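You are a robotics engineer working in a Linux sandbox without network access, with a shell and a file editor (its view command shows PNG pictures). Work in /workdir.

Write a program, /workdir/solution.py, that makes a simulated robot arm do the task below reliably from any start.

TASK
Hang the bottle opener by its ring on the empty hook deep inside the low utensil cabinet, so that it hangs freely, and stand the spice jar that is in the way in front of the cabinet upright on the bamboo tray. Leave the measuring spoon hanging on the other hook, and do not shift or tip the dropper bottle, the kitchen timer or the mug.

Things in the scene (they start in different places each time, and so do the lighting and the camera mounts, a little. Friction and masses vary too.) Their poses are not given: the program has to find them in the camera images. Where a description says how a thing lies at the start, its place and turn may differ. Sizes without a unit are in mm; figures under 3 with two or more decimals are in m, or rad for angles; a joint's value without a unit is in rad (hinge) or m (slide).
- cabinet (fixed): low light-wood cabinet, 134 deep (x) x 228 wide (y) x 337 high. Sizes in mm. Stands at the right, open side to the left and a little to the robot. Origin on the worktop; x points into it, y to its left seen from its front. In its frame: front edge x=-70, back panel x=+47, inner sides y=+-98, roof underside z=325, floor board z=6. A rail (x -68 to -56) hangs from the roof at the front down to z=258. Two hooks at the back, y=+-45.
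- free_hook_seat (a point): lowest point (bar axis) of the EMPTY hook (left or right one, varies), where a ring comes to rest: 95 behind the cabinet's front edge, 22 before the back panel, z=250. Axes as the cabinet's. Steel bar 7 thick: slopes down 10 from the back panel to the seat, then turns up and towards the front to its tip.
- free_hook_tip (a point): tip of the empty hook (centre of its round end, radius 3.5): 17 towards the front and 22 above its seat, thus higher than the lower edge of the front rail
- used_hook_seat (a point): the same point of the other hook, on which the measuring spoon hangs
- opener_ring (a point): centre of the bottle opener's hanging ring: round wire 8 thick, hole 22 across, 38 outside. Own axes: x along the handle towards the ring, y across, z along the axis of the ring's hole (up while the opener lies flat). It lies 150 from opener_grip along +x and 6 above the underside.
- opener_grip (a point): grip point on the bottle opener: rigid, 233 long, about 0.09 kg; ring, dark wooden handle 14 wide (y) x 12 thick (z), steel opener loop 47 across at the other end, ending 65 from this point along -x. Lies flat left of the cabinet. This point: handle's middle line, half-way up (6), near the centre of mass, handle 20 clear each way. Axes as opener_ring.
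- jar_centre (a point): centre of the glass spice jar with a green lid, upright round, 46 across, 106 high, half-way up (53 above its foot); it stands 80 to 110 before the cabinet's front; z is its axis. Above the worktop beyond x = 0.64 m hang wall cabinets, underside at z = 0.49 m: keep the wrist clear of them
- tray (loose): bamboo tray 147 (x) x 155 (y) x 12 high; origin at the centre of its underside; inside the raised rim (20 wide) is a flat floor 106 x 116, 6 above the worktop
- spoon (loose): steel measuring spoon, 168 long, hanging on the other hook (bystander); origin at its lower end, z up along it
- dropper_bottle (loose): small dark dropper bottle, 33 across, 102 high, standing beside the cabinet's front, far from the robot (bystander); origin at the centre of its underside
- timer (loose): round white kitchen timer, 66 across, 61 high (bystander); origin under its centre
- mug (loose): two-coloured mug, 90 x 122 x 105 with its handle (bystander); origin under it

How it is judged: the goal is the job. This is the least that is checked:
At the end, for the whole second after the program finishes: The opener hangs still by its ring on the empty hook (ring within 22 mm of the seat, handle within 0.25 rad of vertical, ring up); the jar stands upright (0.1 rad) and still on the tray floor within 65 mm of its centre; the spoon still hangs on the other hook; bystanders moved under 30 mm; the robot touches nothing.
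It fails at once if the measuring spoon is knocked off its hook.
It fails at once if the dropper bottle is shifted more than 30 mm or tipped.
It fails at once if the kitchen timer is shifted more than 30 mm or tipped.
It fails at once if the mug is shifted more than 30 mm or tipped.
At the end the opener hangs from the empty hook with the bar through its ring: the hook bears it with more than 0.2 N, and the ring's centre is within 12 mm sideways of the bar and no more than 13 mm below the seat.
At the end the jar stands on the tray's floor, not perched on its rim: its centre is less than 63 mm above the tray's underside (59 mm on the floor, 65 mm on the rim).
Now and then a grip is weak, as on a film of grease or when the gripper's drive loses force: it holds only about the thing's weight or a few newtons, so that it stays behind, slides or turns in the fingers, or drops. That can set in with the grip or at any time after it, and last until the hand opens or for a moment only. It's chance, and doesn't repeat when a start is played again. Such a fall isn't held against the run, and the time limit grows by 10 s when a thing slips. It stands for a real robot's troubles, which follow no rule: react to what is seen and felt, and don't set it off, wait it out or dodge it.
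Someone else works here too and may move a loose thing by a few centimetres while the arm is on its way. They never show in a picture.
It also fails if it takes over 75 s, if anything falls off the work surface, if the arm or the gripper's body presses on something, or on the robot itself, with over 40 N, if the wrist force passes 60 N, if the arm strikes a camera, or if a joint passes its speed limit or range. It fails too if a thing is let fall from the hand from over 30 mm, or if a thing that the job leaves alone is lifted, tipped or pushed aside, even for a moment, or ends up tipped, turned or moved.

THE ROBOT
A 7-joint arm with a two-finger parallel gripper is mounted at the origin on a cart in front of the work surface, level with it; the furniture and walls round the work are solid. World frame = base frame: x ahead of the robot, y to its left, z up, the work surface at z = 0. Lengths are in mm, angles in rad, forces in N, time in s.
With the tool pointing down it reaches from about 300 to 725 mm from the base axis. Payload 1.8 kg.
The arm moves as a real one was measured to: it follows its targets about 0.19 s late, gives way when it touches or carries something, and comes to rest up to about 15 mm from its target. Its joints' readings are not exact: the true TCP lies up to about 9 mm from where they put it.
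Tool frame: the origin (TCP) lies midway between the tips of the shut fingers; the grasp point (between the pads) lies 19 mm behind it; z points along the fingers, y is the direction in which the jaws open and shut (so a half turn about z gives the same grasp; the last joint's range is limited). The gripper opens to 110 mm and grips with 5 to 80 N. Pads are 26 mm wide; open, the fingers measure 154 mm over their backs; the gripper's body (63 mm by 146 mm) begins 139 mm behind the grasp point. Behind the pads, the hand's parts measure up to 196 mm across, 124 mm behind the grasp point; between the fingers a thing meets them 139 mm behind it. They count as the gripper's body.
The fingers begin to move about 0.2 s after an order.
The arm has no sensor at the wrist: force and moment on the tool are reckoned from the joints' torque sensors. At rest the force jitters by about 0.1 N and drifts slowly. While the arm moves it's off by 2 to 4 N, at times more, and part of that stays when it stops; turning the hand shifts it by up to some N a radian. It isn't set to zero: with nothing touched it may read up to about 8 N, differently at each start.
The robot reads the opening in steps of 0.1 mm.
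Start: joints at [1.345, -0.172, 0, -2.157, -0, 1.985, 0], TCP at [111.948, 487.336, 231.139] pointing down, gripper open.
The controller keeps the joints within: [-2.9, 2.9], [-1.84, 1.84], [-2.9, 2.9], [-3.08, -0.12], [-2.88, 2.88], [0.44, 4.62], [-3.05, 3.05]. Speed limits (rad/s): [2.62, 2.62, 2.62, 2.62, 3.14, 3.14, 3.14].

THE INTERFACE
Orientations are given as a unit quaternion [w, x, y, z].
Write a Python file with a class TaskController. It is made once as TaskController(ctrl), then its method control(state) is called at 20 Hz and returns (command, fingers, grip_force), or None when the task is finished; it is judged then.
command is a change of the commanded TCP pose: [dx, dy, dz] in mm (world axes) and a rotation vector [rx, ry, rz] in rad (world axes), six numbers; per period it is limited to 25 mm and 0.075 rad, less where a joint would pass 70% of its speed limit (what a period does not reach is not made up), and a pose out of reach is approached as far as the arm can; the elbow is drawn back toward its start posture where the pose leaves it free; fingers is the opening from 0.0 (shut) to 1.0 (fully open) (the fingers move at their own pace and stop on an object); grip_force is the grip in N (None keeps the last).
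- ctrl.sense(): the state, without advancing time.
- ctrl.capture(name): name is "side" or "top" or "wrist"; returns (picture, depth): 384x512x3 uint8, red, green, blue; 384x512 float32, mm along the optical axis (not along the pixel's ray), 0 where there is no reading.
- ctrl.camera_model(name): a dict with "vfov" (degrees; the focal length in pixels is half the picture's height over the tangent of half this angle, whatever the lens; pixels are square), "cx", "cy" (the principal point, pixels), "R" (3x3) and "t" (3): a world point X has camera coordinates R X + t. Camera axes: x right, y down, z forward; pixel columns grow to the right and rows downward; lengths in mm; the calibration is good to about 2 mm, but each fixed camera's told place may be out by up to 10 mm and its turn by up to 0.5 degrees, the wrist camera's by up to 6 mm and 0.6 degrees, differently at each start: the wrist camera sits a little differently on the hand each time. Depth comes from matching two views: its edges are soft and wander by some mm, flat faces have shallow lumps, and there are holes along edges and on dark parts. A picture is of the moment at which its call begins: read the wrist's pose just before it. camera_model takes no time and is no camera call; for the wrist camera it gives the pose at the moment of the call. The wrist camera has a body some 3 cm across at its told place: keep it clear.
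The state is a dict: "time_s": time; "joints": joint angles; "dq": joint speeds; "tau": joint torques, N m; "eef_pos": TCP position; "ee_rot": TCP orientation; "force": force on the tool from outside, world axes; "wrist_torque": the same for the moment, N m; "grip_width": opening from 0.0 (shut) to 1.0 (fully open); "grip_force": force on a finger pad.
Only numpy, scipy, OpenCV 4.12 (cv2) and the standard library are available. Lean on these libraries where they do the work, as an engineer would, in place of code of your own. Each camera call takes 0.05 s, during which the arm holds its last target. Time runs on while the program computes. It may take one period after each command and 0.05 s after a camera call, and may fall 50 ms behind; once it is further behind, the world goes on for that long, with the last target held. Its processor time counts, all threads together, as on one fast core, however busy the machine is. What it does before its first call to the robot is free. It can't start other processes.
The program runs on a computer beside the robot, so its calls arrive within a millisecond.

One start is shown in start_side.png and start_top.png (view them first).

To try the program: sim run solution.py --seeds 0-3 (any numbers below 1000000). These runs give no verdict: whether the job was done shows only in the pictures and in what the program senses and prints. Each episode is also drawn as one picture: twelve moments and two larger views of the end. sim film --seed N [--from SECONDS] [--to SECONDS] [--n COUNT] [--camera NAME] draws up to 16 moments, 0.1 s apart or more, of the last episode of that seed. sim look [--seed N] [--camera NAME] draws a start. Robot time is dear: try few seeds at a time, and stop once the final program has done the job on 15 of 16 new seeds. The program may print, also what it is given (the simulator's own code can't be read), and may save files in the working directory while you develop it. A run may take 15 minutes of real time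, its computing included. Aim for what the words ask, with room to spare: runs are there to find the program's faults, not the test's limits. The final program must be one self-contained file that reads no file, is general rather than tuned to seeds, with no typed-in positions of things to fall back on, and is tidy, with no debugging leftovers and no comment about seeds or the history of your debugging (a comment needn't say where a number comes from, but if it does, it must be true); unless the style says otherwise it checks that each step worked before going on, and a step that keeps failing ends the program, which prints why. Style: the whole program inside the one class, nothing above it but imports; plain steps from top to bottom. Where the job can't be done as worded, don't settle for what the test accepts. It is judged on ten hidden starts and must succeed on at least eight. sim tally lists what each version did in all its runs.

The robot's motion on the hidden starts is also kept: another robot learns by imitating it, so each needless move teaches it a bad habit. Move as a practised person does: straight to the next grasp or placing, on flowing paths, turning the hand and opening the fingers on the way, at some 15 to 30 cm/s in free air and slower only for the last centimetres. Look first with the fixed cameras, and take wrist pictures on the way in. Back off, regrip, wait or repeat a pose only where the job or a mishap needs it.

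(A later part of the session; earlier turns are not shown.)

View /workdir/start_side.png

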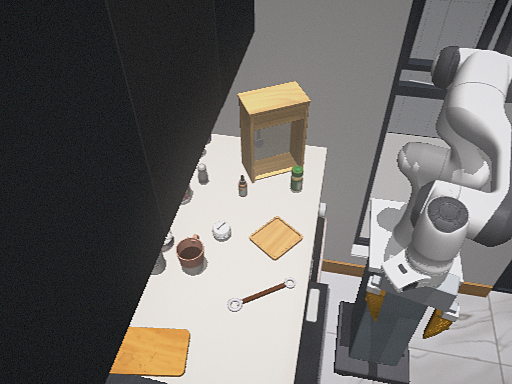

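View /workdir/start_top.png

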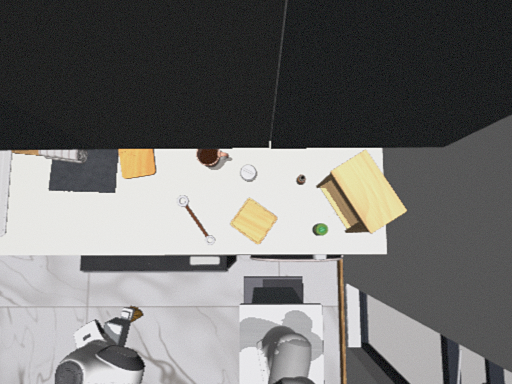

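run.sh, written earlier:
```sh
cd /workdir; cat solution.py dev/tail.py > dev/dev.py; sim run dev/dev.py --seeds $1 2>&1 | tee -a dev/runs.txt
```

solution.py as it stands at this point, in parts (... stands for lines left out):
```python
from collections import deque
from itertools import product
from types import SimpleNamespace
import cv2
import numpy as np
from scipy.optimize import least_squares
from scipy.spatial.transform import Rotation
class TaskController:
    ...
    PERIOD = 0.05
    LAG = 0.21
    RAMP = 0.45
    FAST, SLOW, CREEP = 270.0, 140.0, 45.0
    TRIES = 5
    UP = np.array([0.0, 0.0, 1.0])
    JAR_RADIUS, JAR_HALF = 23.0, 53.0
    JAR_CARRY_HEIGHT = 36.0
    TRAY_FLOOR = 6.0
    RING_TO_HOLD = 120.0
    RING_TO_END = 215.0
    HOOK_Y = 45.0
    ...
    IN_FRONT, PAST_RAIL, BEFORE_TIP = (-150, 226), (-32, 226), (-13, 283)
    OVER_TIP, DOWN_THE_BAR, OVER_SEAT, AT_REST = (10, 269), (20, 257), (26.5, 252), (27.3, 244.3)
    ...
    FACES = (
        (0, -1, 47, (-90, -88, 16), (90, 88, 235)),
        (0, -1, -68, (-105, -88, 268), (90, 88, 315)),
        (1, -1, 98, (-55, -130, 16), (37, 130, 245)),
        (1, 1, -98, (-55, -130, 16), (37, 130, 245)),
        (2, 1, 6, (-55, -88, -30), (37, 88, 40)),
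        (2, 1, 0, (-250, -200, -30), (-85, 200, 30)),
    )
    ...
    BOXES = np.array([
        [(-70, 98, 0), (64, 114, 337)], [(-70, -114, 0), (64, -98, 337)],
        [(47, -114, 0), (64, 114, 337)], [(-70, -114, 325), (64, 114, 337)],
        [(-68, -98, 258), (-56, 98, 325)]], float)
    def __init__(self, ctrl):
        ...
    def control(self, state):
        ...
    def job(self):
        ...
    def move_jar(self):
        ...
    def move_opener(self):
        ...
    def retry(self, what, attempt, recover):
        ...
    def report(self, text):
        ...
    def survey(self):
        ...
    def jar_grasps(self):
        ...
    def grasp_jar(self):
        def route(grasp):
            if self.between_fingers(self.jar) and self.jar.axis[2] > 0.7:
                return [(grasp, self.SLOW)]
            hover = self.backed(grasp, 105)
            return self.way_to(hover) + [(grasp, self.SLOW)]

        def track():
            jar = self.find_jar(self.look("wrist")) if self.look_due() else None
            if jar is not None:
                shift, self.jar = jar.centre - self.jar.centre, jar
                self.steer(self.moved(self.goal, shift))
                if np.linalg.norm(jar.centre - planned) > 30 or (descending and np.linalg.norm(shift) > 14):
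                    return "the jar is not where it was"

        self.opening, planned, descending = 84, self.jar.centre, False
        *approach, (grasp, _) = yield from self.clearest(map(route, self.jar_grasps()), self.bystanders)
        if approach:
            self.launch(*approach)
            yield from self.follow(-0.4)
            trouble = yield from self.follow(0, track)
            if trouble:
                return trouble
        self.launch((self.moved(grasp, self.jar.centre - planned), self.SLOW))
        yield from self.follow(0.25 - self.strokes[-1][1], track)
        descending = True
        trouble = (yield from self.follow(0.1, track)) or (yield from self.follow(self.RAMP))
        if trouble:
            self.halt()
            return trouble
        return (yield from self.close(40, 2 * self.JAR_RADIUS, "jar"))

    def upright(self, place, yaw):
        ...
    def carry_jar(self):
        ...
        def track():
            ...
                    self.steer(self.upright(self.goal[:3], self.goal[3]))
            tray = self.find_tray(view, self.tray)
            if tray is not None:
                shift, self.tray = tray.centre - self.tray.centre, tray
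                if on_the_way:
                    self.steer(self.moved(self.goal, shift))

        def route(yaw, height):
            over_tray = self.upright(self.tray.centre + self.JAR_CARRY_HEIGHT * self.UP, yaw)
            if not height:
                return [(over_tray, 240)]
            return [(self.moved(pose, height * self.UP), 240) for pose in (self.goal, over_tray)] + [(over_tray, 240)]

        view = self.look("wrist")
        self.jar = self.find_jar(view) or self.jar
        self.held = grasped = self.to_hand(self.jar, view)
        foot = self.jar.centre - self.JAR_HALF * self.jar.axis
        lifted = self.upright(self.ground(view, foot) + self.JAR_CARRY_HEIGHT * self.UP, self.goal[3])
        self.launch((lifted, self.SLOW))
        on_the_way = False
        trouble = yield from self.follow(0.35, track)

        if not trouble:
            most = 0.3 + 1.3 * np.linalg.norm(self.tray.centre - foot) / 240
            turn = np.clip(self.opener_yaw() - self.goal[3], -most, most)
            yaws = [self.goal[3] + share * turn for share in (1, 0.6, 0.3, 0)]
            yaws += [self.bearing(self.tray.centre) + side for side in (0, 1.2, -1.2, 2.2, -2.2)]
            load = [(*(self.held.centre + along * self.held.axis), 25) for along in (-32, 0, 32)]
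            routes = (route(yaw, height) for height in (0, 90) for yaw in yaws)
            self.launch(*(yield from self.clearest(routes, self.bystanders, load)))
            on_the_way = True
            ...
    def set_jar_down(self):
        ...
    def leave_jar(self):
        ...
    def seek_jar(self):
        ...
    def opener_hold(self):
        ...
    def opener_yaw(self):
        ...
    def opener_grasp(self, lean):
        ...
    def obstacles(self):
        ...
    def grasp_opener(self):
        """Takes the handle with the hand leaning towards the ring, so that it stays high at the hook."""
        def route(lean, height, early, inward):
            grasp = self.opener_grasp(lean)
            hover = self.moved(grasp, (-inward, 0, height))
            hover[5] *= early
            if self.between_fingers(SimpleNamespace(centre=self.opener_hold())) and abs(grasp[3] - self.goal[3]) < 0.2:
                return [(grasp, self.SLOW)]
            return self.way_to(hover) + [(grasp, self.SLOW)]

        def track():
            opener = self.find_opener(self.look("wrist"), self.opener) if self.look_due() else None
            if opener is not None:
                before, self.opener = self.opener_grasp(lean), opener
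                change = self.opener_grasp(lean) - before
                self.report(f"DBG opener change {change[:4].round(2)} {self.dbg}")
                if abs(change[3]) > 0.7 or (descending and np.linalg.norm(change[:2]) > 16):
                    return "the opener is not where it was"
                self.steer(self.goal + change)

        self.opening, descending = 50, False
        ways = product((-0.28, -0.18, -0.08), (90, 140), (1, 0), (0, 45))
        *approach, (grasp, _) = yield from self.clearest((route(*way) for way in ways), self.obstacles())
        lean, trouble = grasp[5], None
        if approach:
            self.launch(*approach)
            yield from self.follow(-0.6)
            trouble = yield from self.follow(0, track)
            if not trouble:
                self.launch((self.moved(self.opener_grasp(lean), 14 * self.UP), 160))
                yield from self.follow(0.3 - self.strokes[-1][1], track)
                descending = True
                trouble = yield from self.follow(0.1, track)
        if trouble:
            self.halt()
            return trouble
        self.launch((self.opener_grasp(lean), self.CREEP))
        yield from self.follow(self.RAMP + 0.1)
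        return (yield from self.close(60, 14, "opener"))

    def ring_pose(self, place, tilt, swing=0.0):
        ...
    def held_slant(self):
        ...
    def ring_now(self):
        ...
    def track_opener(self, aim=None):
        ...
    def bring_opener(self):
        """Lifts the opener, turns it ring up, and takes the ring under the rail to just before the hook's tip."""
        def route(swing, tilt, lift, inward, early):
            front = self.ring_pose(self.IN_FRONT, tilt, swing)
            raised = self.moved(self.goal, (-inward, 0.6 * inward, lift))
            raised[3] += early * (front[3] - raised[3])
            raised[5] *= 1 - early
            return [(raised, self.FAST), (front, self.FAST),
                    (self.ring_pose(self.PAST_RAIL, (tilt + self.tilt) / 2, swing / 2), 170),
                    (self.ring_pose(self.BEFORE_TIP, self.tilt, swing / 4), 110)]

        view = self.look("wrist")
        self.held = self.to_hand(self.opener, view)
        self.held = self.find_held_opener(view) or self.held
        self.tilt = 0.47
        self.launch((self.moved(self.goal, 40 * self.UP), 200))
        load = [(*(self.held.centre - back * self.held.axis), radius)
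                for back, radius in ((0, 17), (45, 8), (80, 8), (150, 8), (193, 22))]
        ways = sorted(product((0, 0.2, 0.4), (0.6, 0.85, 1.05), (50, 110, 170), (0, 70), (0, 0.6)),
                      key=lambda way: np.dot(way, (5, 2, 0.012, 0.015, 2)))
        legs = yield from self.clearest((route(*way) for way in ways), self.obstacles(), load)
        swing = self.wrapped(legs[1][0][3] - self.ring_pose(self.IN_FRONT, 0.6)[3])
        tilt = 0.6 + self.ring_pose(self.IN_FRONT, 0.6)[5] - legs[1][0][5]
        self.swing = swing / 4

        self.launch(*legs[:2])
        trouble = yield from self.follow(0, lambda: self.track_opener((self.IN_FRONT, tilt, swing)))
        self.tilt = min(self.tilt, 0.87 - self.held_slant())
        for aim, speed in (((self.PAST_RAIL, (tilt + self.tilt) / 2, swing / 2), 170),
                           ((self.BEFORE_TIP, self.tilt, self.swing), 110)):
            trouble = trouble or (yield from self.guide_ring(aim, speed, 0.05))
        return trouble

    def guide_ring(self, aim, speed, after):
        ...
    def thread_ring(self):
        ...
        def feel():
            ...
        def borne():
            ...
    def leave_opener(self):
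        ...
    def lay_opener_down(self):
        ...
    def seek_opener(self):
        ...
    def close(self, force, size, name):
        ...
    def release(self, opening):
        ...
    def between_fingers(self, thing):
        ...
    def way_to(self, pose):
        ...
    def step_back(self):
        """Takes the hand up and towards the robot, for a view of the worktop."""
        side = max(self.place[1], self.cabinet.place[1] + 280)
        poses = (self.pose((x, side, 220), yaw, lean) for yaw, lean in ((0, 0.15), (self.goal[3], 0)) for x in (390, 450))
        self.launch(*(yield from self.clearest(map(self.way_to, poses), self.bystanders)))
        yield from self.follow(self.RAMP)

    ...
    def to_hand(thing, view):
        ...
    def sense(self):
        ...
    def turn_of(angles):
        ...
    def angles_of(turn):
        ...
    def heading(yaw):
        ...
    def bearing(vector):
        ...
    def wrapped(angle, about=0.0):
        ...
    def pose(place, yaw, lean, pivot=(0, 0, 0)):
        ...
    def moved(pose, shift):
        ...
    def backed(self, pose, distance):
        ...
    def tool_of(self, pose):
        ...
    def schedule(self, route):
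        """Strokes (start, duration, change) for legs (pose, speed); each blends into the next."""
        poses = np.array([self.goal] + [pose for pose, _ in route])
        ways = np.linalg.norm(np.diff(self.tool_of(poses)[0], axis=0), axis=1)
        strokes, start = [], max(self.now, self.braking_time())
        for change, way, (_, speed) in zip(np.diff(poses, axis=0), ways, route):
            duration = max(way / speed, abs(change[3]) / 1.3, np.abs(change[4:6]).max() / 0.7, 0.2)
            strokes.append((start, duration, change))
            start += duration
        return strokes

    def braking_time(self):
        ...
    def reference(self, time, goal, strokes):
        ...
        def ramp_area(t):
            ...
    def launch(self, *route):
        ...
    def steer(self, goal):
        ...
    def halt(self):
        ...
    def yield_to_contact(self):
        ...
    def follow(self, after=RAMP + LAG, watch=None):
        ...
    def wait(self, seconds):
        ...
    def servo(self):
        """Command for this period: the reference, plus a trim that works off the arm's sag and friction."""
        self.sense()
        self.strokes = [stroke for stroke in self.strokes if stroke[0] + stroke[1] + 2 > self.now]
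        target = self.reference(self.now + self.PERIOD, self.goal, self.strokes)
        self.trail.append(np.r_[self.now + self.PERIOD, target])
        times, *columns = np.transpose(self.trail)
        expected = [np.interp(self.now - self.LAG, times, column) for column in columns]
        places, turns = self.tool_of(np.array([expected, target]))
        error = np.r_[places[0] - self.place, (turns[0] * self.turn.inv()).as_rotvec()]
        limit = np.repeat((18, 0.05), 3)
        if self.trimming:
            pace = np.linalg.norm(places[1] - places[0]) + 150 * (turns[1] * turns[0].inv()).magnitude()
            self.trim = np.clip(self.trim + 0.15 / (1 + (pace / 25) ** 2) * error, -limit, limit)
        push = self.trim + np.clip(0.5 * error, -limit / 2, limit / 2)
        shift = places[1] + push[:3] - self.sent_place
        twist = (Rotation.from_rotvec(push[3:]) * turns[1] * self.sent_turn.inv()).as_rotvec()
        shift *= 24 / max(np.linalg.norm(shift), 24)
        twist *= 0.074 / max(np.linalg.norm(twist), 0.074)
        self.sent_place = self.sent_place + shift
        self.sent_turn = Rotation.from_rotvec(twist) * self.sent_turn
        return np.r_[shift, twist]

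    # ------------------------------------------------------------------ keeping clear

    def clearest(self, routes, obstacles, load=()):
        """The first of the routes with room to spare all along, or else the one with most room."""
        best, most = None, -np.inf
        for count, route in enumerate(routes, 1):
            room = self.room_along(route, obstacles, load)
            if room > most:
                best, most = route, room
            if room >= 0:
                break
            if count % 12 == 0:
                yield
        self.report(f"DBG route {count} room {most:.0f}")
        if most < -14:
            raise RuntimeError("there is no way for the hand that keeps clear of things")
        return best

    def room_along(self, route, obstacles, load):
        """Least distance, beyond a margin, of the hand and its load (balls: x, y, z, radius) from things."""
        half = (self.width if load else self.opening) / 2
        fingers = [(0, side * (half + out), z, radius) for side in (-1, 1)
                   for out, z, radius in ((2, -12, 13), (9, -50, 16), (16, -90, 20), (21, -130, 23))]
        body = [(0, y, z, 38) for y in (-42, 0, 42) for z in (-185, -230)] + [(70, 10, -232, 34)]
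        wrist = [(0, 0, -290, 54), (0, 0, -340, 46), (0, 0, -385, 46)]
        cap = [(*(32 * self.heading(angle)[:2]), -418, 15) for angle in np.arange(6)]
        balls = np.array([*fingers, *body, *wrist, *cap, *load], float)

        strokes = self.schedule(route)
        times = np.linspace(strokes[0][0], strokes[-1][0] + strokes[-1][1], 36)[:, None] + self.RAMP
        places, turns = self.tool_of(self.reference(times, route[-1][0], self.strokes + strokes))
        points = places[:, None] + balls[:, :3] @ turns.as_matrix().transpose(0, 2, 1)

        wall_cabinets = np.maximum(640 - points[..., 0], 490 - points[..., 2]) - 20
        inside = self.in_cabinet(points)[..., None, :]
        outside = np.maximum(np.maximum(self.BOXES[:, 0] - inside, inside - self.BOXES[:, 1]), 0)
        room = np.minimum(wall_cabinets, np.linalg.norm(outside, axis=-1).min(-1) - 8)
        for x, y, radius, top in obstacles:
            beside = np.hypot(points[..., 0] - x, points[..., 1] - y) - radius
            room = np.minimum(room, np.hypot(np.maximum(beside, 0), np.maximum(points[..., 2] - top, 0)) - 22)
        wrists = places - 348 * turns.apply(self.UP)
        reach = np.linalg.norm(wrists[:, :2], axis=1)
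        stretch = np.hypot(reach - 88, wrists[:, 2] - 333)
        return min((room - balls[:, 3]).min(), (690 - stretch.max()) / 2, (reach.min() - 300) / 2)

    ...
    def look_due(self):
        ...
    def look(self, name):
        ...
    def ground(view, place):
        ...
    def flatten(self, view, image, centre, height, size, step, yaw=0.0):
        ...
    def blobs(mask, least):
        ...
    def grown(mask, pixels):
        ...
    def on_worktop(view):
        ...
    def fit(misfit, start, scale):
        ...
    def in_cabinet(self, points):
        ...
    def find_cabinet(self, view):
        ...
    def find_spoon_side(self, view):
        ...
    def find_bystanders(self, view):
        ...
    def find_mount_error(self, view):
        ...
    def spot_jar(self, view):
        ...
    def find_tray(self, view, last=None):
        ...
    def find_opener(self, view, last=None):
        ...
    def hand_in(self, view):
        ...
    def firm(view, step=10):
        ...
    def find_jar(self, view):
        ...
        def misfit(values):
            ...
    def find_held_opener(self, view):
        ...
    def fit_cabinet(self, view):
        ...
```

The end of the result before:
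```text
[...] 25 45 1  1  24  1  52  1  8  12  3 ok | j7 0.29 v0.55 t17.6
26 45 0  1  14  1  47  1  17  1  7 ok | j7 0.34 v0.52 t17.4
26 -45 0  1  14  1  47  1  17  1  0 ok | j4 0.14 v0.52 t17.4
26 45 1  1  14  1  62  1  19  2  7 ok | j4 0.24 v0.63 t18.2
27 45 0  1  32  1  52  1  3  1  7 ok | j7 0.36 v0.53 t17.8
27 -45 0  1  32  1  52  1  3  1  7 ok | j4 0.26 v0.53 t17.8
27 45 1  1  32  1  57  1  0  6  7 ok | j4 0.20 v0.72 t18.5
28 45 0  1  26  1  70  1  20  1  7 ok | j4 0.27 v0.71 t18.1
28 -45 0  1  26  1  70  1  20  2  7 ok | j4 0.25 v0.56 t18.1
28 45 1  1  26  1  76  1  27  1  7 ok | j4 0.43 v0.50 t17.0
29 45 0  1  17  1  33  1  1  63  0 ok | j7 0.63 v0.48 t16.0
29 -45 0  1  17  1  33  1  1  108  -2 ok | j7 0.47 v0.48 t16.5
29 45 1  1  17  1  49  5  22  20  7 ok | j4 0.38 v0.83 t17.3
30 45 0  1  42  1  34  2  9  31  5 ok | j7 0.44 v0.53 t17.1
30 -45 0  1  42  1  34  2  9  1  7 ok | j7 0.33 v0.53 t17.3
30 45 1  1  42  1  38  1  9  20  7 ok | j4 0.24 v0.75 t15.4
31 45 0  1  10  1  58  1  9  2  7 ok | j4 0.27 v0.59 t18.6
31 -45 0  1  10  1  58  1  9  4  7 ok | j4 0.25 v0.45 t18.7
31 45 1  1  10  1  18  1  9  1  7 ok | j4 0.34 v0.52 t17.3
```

```bash
cd /workdir; cat > dev/patch2.py <<'E'
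s=open('solution.py').read()
def rep(a,b):
    global s
    assert s.count(a)==1,(s.count(a),a)
    s=s.replace(a,b)
rep('''    def clearest(self, routes, obstacles, load=()):
        """The first of the routes with room to spare all along, or else the one with most room."""
        best, most = None, -np.inf
        for count, route in enumerate(routes, 1):
            room = self.room_along(route, obstacles, load)
            if room > most:
                best, most = route, room''','''    def clearest(self, route, ways, obstacles, load=()):
        """The first way whose route has room to spare all along, or else the one with most room."""
        best, most = None, -np.inf
        for count, way in enumerate(ways, 1):
            room = self.room_along(route(*way), obstacles, load)
            if room > most:
                best, most = way, room''')
rep('count % 12','count % 16')
rep('''        *approach, (grasp, _) = yield from self.clearest(map(route, self.jar_grasps()), self.bystanders)
''','''        grasp, = yield from self.clearest(route, product(self.jar_grasps()), self.bystanders)
        approach = route(grasp)[:-1]
''')
rep('''            routes = (route(yaw, height) for height in (0, 90) for yaw in yaws)
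            self.launch(*(yield from self.clearest(routes, self.bystanders, load)))
''','''            way = yield from self.clearest(route, product((0, 90), yaws), self.bystanders, load)
            self.launch(*route(*way))
''')
rep('def route(yaw, height):','def route(height, yaw):')
rep('''        *approach, (grasp, _) = yield from self.clearest((route(*way) for way in ways), self.obstacles())
        lean, trouble = grasp[5], None
''','''        way = yield from self.clearest(route, ways, self.obstacles())
        approach, lean, trouble = route(*way)[:-1], way[0], None
''')
rep('''        legs = yield from self.clearest((route(*way) for way in ways), self.obstacles(), load)
        swing = self.wrapped(legs[1][0][3] - self.ring_pose(self.IN_FRONT, 0.6)[3])
        tilt = 0.6 + self.ring_pose(self.IN_FRONT, 0.6)[5] - legs[1][0][5]
        self.swing = swing / 4

        self.launch(*legs[:2])
''','''        way = yield from self.clearest(route, ways, self.obstacles(), load)
        swing, tilt = way[:2]
        self.swing = swing / 4

        self.launch(*route(*way)[:2])
''')
rep('product((0, 0.2, 0.4), (0.6, 0.85, 1.05)','product((0, 0.2, 0.4), (0.6, 0.85, 1.05, 1.25)')
rep('''        poses = (self.pose((x, side, 220), yaw, lean) for yaw, lean in ((0, 0.15), (self.goal[3], 0)) for x in (390, 450))
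        self.launch(*(yield from self.clearest(map(self.way_to, poses), self.bystanders)))
''','''        poses = (self.pose((x, side, 220), yaw, lean) for yaw, lean in ((0, 0.15), (self.goal[3], 0)) for x in (390, 450))
        pose, = yield from self.clearest(self.way_to, product(poses), self.bystanders)
        self.launch(*self.way_to(pose))
''')
rep('''        ways = np.linalg.norm(np.diff(self.tool_of(poses)[0], axis=0), axis=1)
        strokes, start = [], max(self.now, self.braking_time())
        for change, way, (_, speed) in zip(np.diff(poses, axis=0), ways, route):
            duration = max(way / speed, abs(change[3]) / 1.3, np.abs(change[4:6]).max() / 0.7, 0.2)
''','''        places, turns = self.tool_of(np.linspace(poses[:-1], poses[1:], 7, axis=1).reshape(-1, 9))
        wrists = (places - self.WRIST * turns.apply(self.UP)).reshape(-1, 7, 3)
        ways = np.linalg.norm(np.diff(places.reshape(-1, 7, 3), axis=1), axis=2).sum(1)
        sweeps = 6 * np.abs(np.diff(np.unwrap(np.arctan2(wrists[..., 1], wrists[..., 0])))).max(1)
        strokes, start = [], max(self.now, self.braking_time())
        for change, way, sweep, (_, speed) in zip(np.diff(poses, axis=0), ways, sweeps, route):
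            duration = max(way / speed, sweep / 1.1, abs(change[3]) / 1.3, np.abs(change[4:6]).max() / 0.7, 0.2)
''')
rep('places - 348 * turns','places - self.WRIST * turns')
rep('''    TRIES = 5
''','''    TRIES = 5
    WRIST = 348.0
''')
rep('limit = np.repeat((18, 0.05), 3)','limit = np.repeat((24, 0.1), 3)')
rep('-limit / 2, limit / 2','-limit / 3, limit / 3')
open('solution.py','w').write(s)
E
python3 dev/patch2.py; OMP_NUM_THREADS=1 OPENBLAS_NUM_THREADS=1 python3 dev/mock.py | grep -E " -[0-9]+ ok|v0.[6789]|no way|j. 0.0"; bash dev/run.sh 0,5
```

```text
0 45 1  1  49  1  15  1  21  1  4 ok | j4 0.47 v0.75 t18.6
1 45 0  1  38  1  78  1  21  5  1 ok | j4 0.32 v0.87 t18.1
1 -45 0  1  38  1  78  1  21  1  7 ok | j4 0.17 v0.67 t18.3
4 45 1  1  35  1  16  1  21  1  7 ok | j4 0.19 v0.74 t18.1
5 45 0  1  36  1  67  1  8  6  7 ok | j4 0.24 v0.79 t20.1
5 45 1  1  36  1  25  3  9  6  7 ok | j4 0.49 v0.64 t17.9
6 45 0  1  8  1  23  1  2  144  -6 ok | j7 0.63 v0.47 t17.1
6 45 1  1  8  1  40  1  20  144  -5 ok | j7 0.63 v0.38 t16.9
7 45 1  1  37  1  49  1  20  21  4 ok | j4 0.27 v0.86 t18.9
8 -45 0  1  31  1  53  1  12  31  1 ok | j4 0.08 v0.41 t18.1
9 45 1  1  44  1  67  1  19  1  7 ok | j4 0.34 v0.84 t19.0
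10 45 1  1  18  1  45  1  25  2  7 ok | j4 0.25 v0.61 t18.7
11 45 0  1  34  1  72  1  13  1  7 ok | j4 0.20 v0.70 t19.7
12 45 0  1  45  1  25  2  18  5  7 ok | j4 0.50 v0.76 t18.3
12 -45 0  1  45  1  25  2  18  1  7 ok | j7 0.39 v0.68 t18.5
13 45 1  1  53  1  43  1  20  1  1 ok | j4 0.31 v0.80 t19.6
14 45 0  1  35  1  36  1  12  1  7 ok | j4 0.31 v0.73 t17.4
16 45 1  1  17  1  61  1  12  1  5 ok | j4 0.14 v0.69 t18.8
17 45 1  1  33  1  49  1  15  1  7 ok | j4 0.20 v0.73 t18.8
18 45 1  1  20  1  42  1  13  2  7 ok | j4 0.23 v0.62 t18.0
20 45 0  1  34  1  73  1  9  1  7 ok | j4 0.18 v0.69 t18.6
21 45 0  4  2  1  36  1  24  144  -9 ok | j4 0.62 v0.37 t17.7
21 45 1  4  2  1  22  1  13  144  -9 ok | j4 0.62 v0.53 t17.6
22 45 1  1  28  1  68  1  5  10  0 ok | j4 0.15 v0.63 t18.4
23 45 1  1  49  1  54  1  18  1  7 ok | j4 0.40 v0.79 t17.9
24 45 0  1  20  1  47  1  13  2  4 ok | j4 0.18 v0.60 t18.1
25 45 0  1  24  1  60  1  5  1  6 ok | j4 0.24 v0.61 t16.0
26 45 1  1  14  1  62  1  19  2  7 ok | j4 0.24 v0.63 t18.2
27 45 1  1  32  1  57  1  0  6  7 ok | j4 0.20 v0.72 t18.5
28 45 0  1  26  1  70  1  20  1  7 ok | j4 0.27 v0.71 t18.1
29 45 1  1  17  1  49  5  22  21  7 ok | j4 0.38 v0.83 t17.3
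30 45 1  1  42  1  38  1  9  21  7 ok | j4 0.24 v0.75 t15.4
seed 0: stopped at 22.10 s: the program stopped with an error, or used up its computing time (22.1 s)
  peaks (forces smoothed over 0.04 s; joint_speed as a share of its limit): {'wrist_N': 4.86, 'joint_speed': 0.52}
  printed:
    Traceback (most recent call last):
      File "/workdir/dev/dev.py", line 1043, in control
        r = super().control(st)
      File "/workdir/dev/dev.py", line 72, in control
        next(self.steps)
        ~~~~^^^^^^^^^^^^
      File "/workdir/dev/dev.py", line 85, in job
        yield from self.retry("hang the opener", self.move_opener, self.seek_opener)
      File "/workdir/dev/dev.py", line 106, in retry
        trouble = yield from attempt()
                  ^^^^^^^^^^^^^^^^^^^^
      File "/workdir/dev/dev.py", line 101, in move_opener
        return (yield from self.leave_opener())
                ^^^^^^^^^^^^^^^^^^^^^^^^^^^^^^
      File "/workdir/dev/dev.py", line 459, in leave_opener
        self.look("wrist")
        ~~~~~~~~~^^^^^^^^^
      File "/workdir/dev/dev.py", line 722, in look
        picture, view.depth = self.ctrl.capture(name)
                              ~~~~~~~~~~~~~~~~~^^^^^^
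      File "/workdir/dev/dev.py", line 1036, in capture
        r = s.c.capture(n); pickle.dump(('pic', n, s.st, s.m, r[0], r[1]), s.f, protocol=5); return r
                            ~~~~~~~~~~~^^^^^^^^^^^^^^^^^^^^^^^^^^^^^^^^^^^^^^^^^^^^^^^^^^^^
    OSError: [Errno 27] File too large
    LOG 17468801
    0.1 s: DBG route 1 room 49
    4.5 s: DBG jar [ 5.3 -0.5 -7.7] [-0.12  0.   -0.99] 40
    4.8 s: DBG jar [ 5.3 -0.3 -7.7] [-0.12  0.   -0.99] 40
    4.9 s: DBG route 1 room 20
    5.2 s: DBG jar [ 5.3 -0.4 -7.8] [-0.12  0.   -0.99] 40
    5.5 s: DBG jar [ 5.3 -0.3 -7.7] [-0.12  0.   -0.99] 40
    5.8 s: DBG jar [ 5.5 -0.3 -7.7] [-0.12 -0.   -0.99] 40
    6.0 s: DBG jar [ 5.1 -0.3 -7.8] [-0.12  0.   -0.99] 40
    6.3 s: DBG jar [ 5.2  0.2 -7.8] [-0.12 -0.   -0.99] 40
    6.7 s: DBG jar [ 5.2  0.  -7.7] [-0.12 -0.   -0.99] 40
    7.0 s: DBG jar [ 5.3 -0.3 -7.8] [-0.12  0.   -0.99] 40
    7.2 s: DBG jar [ 5.2 -0.1 -7.7] [-0.12 -0.   -0.99] 40
    7.5 s: DBG jar [ 5.1  0.3 -7.6] [-0.12 -0.01 -0.99] 40
    7.8 s: DBG jar [ 5.2 -0.2 -7.7] [-0.11 -0.   -0.99] 40
    9.2 s: DBG placed [-9.2 -0.2 58.5] [-0.03  0.01  1.  ]
    9.2 s: DBG route 1 room 8
    10.1 s: DBG opener change [ 3.25 -0.25  7.29  0.02] [476, 229]
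    10.4 s: DBG opener change [-1.71 -0.31 -1.1  -0.  ] [651, 259]
    12.0 s: DBG route 1 room 7
    12.3 s: DBG ring [114.5  -0.9 -37.2] [ 0.956  0.    -0.294] True 60
    12.6 s: DBG ring [114.3  -0.8 -37.6] [ 0.954  0.    -0.301] True 60
    12.9 s: DBG ring [114.1  -0.8 -37.2] [ 0.955  0.    -0.297] True 60
    13.2 s: DBG ring [114.3  -0.8 -37.2] [ 0.955  0.    -0.296] True 60
    13.5 s: DBG ring [114.4  -1.  -37.2] [ 0.956  0.    -0.295] True 60
    13.8 s: DBG ring [114.2  -1.  -37.1] [ 0.955  0.    -0.295] True 60
    13.8 s: DBG tip [ 515.8 -204.6  272. ] [0, 0, 0, 0, 14, 1056] at [-216.6   37.1  209. ]
    14.1 s: DBG ring [114.2  -0.9 -37.2] [ 0.955  0.    -0.297] True 60
    14.1 s: DBG tip [ 515.8 -204.6  272. ] [43, 0, 81, 6, 139, 1073] at [-169.9   12.1  216.6]
    14.4 s: DBG ring [114.2  -0.9 -37. ] [ 0.956  0.    -0.293] True 60
    14.4 s: DBG tip [ 521.9 -208.9  281.1] ([138, 0, 149, 7, 165, 999], [-0.0, 0, -0.0, 0.5, 0.0, -0.0]) at [-136.7   -1.1  214.1]
    14.7 s: DBG ring [114.3  -0.9 -37.2] [ 0.955  0.    -0.297] True 60
    14.7 s: DBG tip [ 521.6 -209.3  280.8] ([286, 0, 321, 45, 187, 623], [-0.0, 0, -0.1, 0.2, 0.1, -0.0]) at [-86.8  -3.4 220.7]
    15.0 s: DBG ring [114.1  -0.9 -37.1] [ 0.956  0.    -0.295] True 60
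    15.0 s: DBG tip [ 520.9 -209.2  280.5] ([390, 0, 474, 101, 241, 266], [-0.0, 0, -0.1, 0.2, 0.0, -0.0]) at [-40.   -1.5 225.9]
    15.3 s: DBG ring [114.2  -0.9 -37. ] [ 0.956  0.    -0.295] False 60
    15.3 s: DBG tip [ 520.7 -209.8  280.5] ([272, 448, 384, 72, 180, 131], [-0.1, 0.1, -0.1, 0.1, 0.1, -0.1]) at [-26.1   3.8 245.9]
    15.6 s: DBG ring [114.1  -0.9 -37.2] [ 0.955  0.    -0.296] False 60
    15.6 s: DBG tip [ 520.8 -210.   280.9] ([132, 852, 280, 34, 75, 58], [-0.1, 0.0, -0.0, 0.0, 0.1, -0.2]) at [-16.9   1.  272.9]
    15.9 s: DBG ring [113.9  -0.9 -37.9] [ 0.952  0.    -0.306] False 60
    15.9 s: DBG tip [ 521.  -210.1  281.2] ([111, 895, 270, 24, 45, 46], [-0.0, 0.0, -0.0, 0.2, 0.0, -0.0]) at [-15.6   0.5 281.3]
    19.7 s: DBG seat borne [-2.2 -0.2 -3.1] namespace(centre=array([114.07223252,  -0.83717207, -38.98027534]), axis=array([ 0.95071155,  0.        , -0.31007668]), ring_seen=np.True_) [1066, 0, 388, 299, 10, 0]
seed 5: ran (17.2 s)
  peaks (forces smoothed over 0.04 s; joint_speed as a share of its limit): {'wrist_N': 7.28, 'joint_speed': 0.49}
  printed:
    LOG 17468833
    0.1 s: DBG route 1 room 9
    4.5 s: DBG jar [ 3.9  0.8 -7.9] [-0.13 -0.02 -0.99] 40
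    4.8 s: DBG jar [ 3.7  0.5 -7.9] [-0.12 -0.02 -0.99] 40
    4.8 s: DBG route 1 room 11
    5.0 s: DBG jar [ 3.8  1.  -7.9] [-0.12 -0.02 -0.99] 40
    5.3 s: DBG jar [ 3.9  0.3 -7.9] [-0.13 -0.01 -0.99] 40
    5.7 s: DBG jar [ 3.8  0.9 -7.9] [-0.12 -0.02 -0.99] 40
    6.0 s: DBG jar [ 3.7  0.7 -7.9] [-0.12 -0.02 -0.99] 40
    6.2 s: DBG jar [ 3.6  0.8 -7.9] [-0.12 -0.01 -0.99] 40
    7.5 s: DBG placed [-0.9 -4.9 58.8] [-0.03  0.01  1.  ]
    7.5 s: DBG route 2 room 10
    9.1 s: DBG opener change [ 2.45 -2.29  4.27  0.04] [161, 390]
    9.4 s: DBG opener change [ 1.87  0.25  0.72 -0.03] [179, 394]
    9.7 s: DBG opener change [ 0.6   2.06  0.68 -0.01] [301, 638]
    10.0 s: DBG opener change [-1.06  1.23  0.08  0.  ] [352, 672]
    11.8 s: DBG route 144 room -4
    11.9 s: DBG ring [114.2   0.4 -36.1] [ 0.961  0.    -0.275] True 60
    12.2 s: DBG ring [114.1   0.4 -36.2] [ 0.961  0.    -0.277] True 60
    12.5 s: DBG ring [114.    0.3 -36.3] [ 0.961  0.    -0.277] True 60
    12.8 s: DBG ring [114.    0.3 -36.2] [ 0.961  0.    -0.277] True 60
    13.1 s: DBG ring [114.1   0.4 -36.1] [ 0.961  0.    -0.275] True 60
    13.4 s: DBG ring [114.    0.4 -36.1] [ 0.961  0.    -0.275] True 60
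    13.7 s: DBG ring [114.2   0.4 -36.1] [ 0.961  0.    -0.275] True 60
    13.9 s: the opener has dropped
    14.2 s: DBG route 1 room 35
    15.9 s: DBG route 24 room -38
    15.9 s: giving up: there is no way for the hand that keeps clear of things
seed 0 drawn, picture: /workdir/pics/film_39_0.png
seed 5 drawn, picture: /workdir/pics/film_39_5.png
2 run
```

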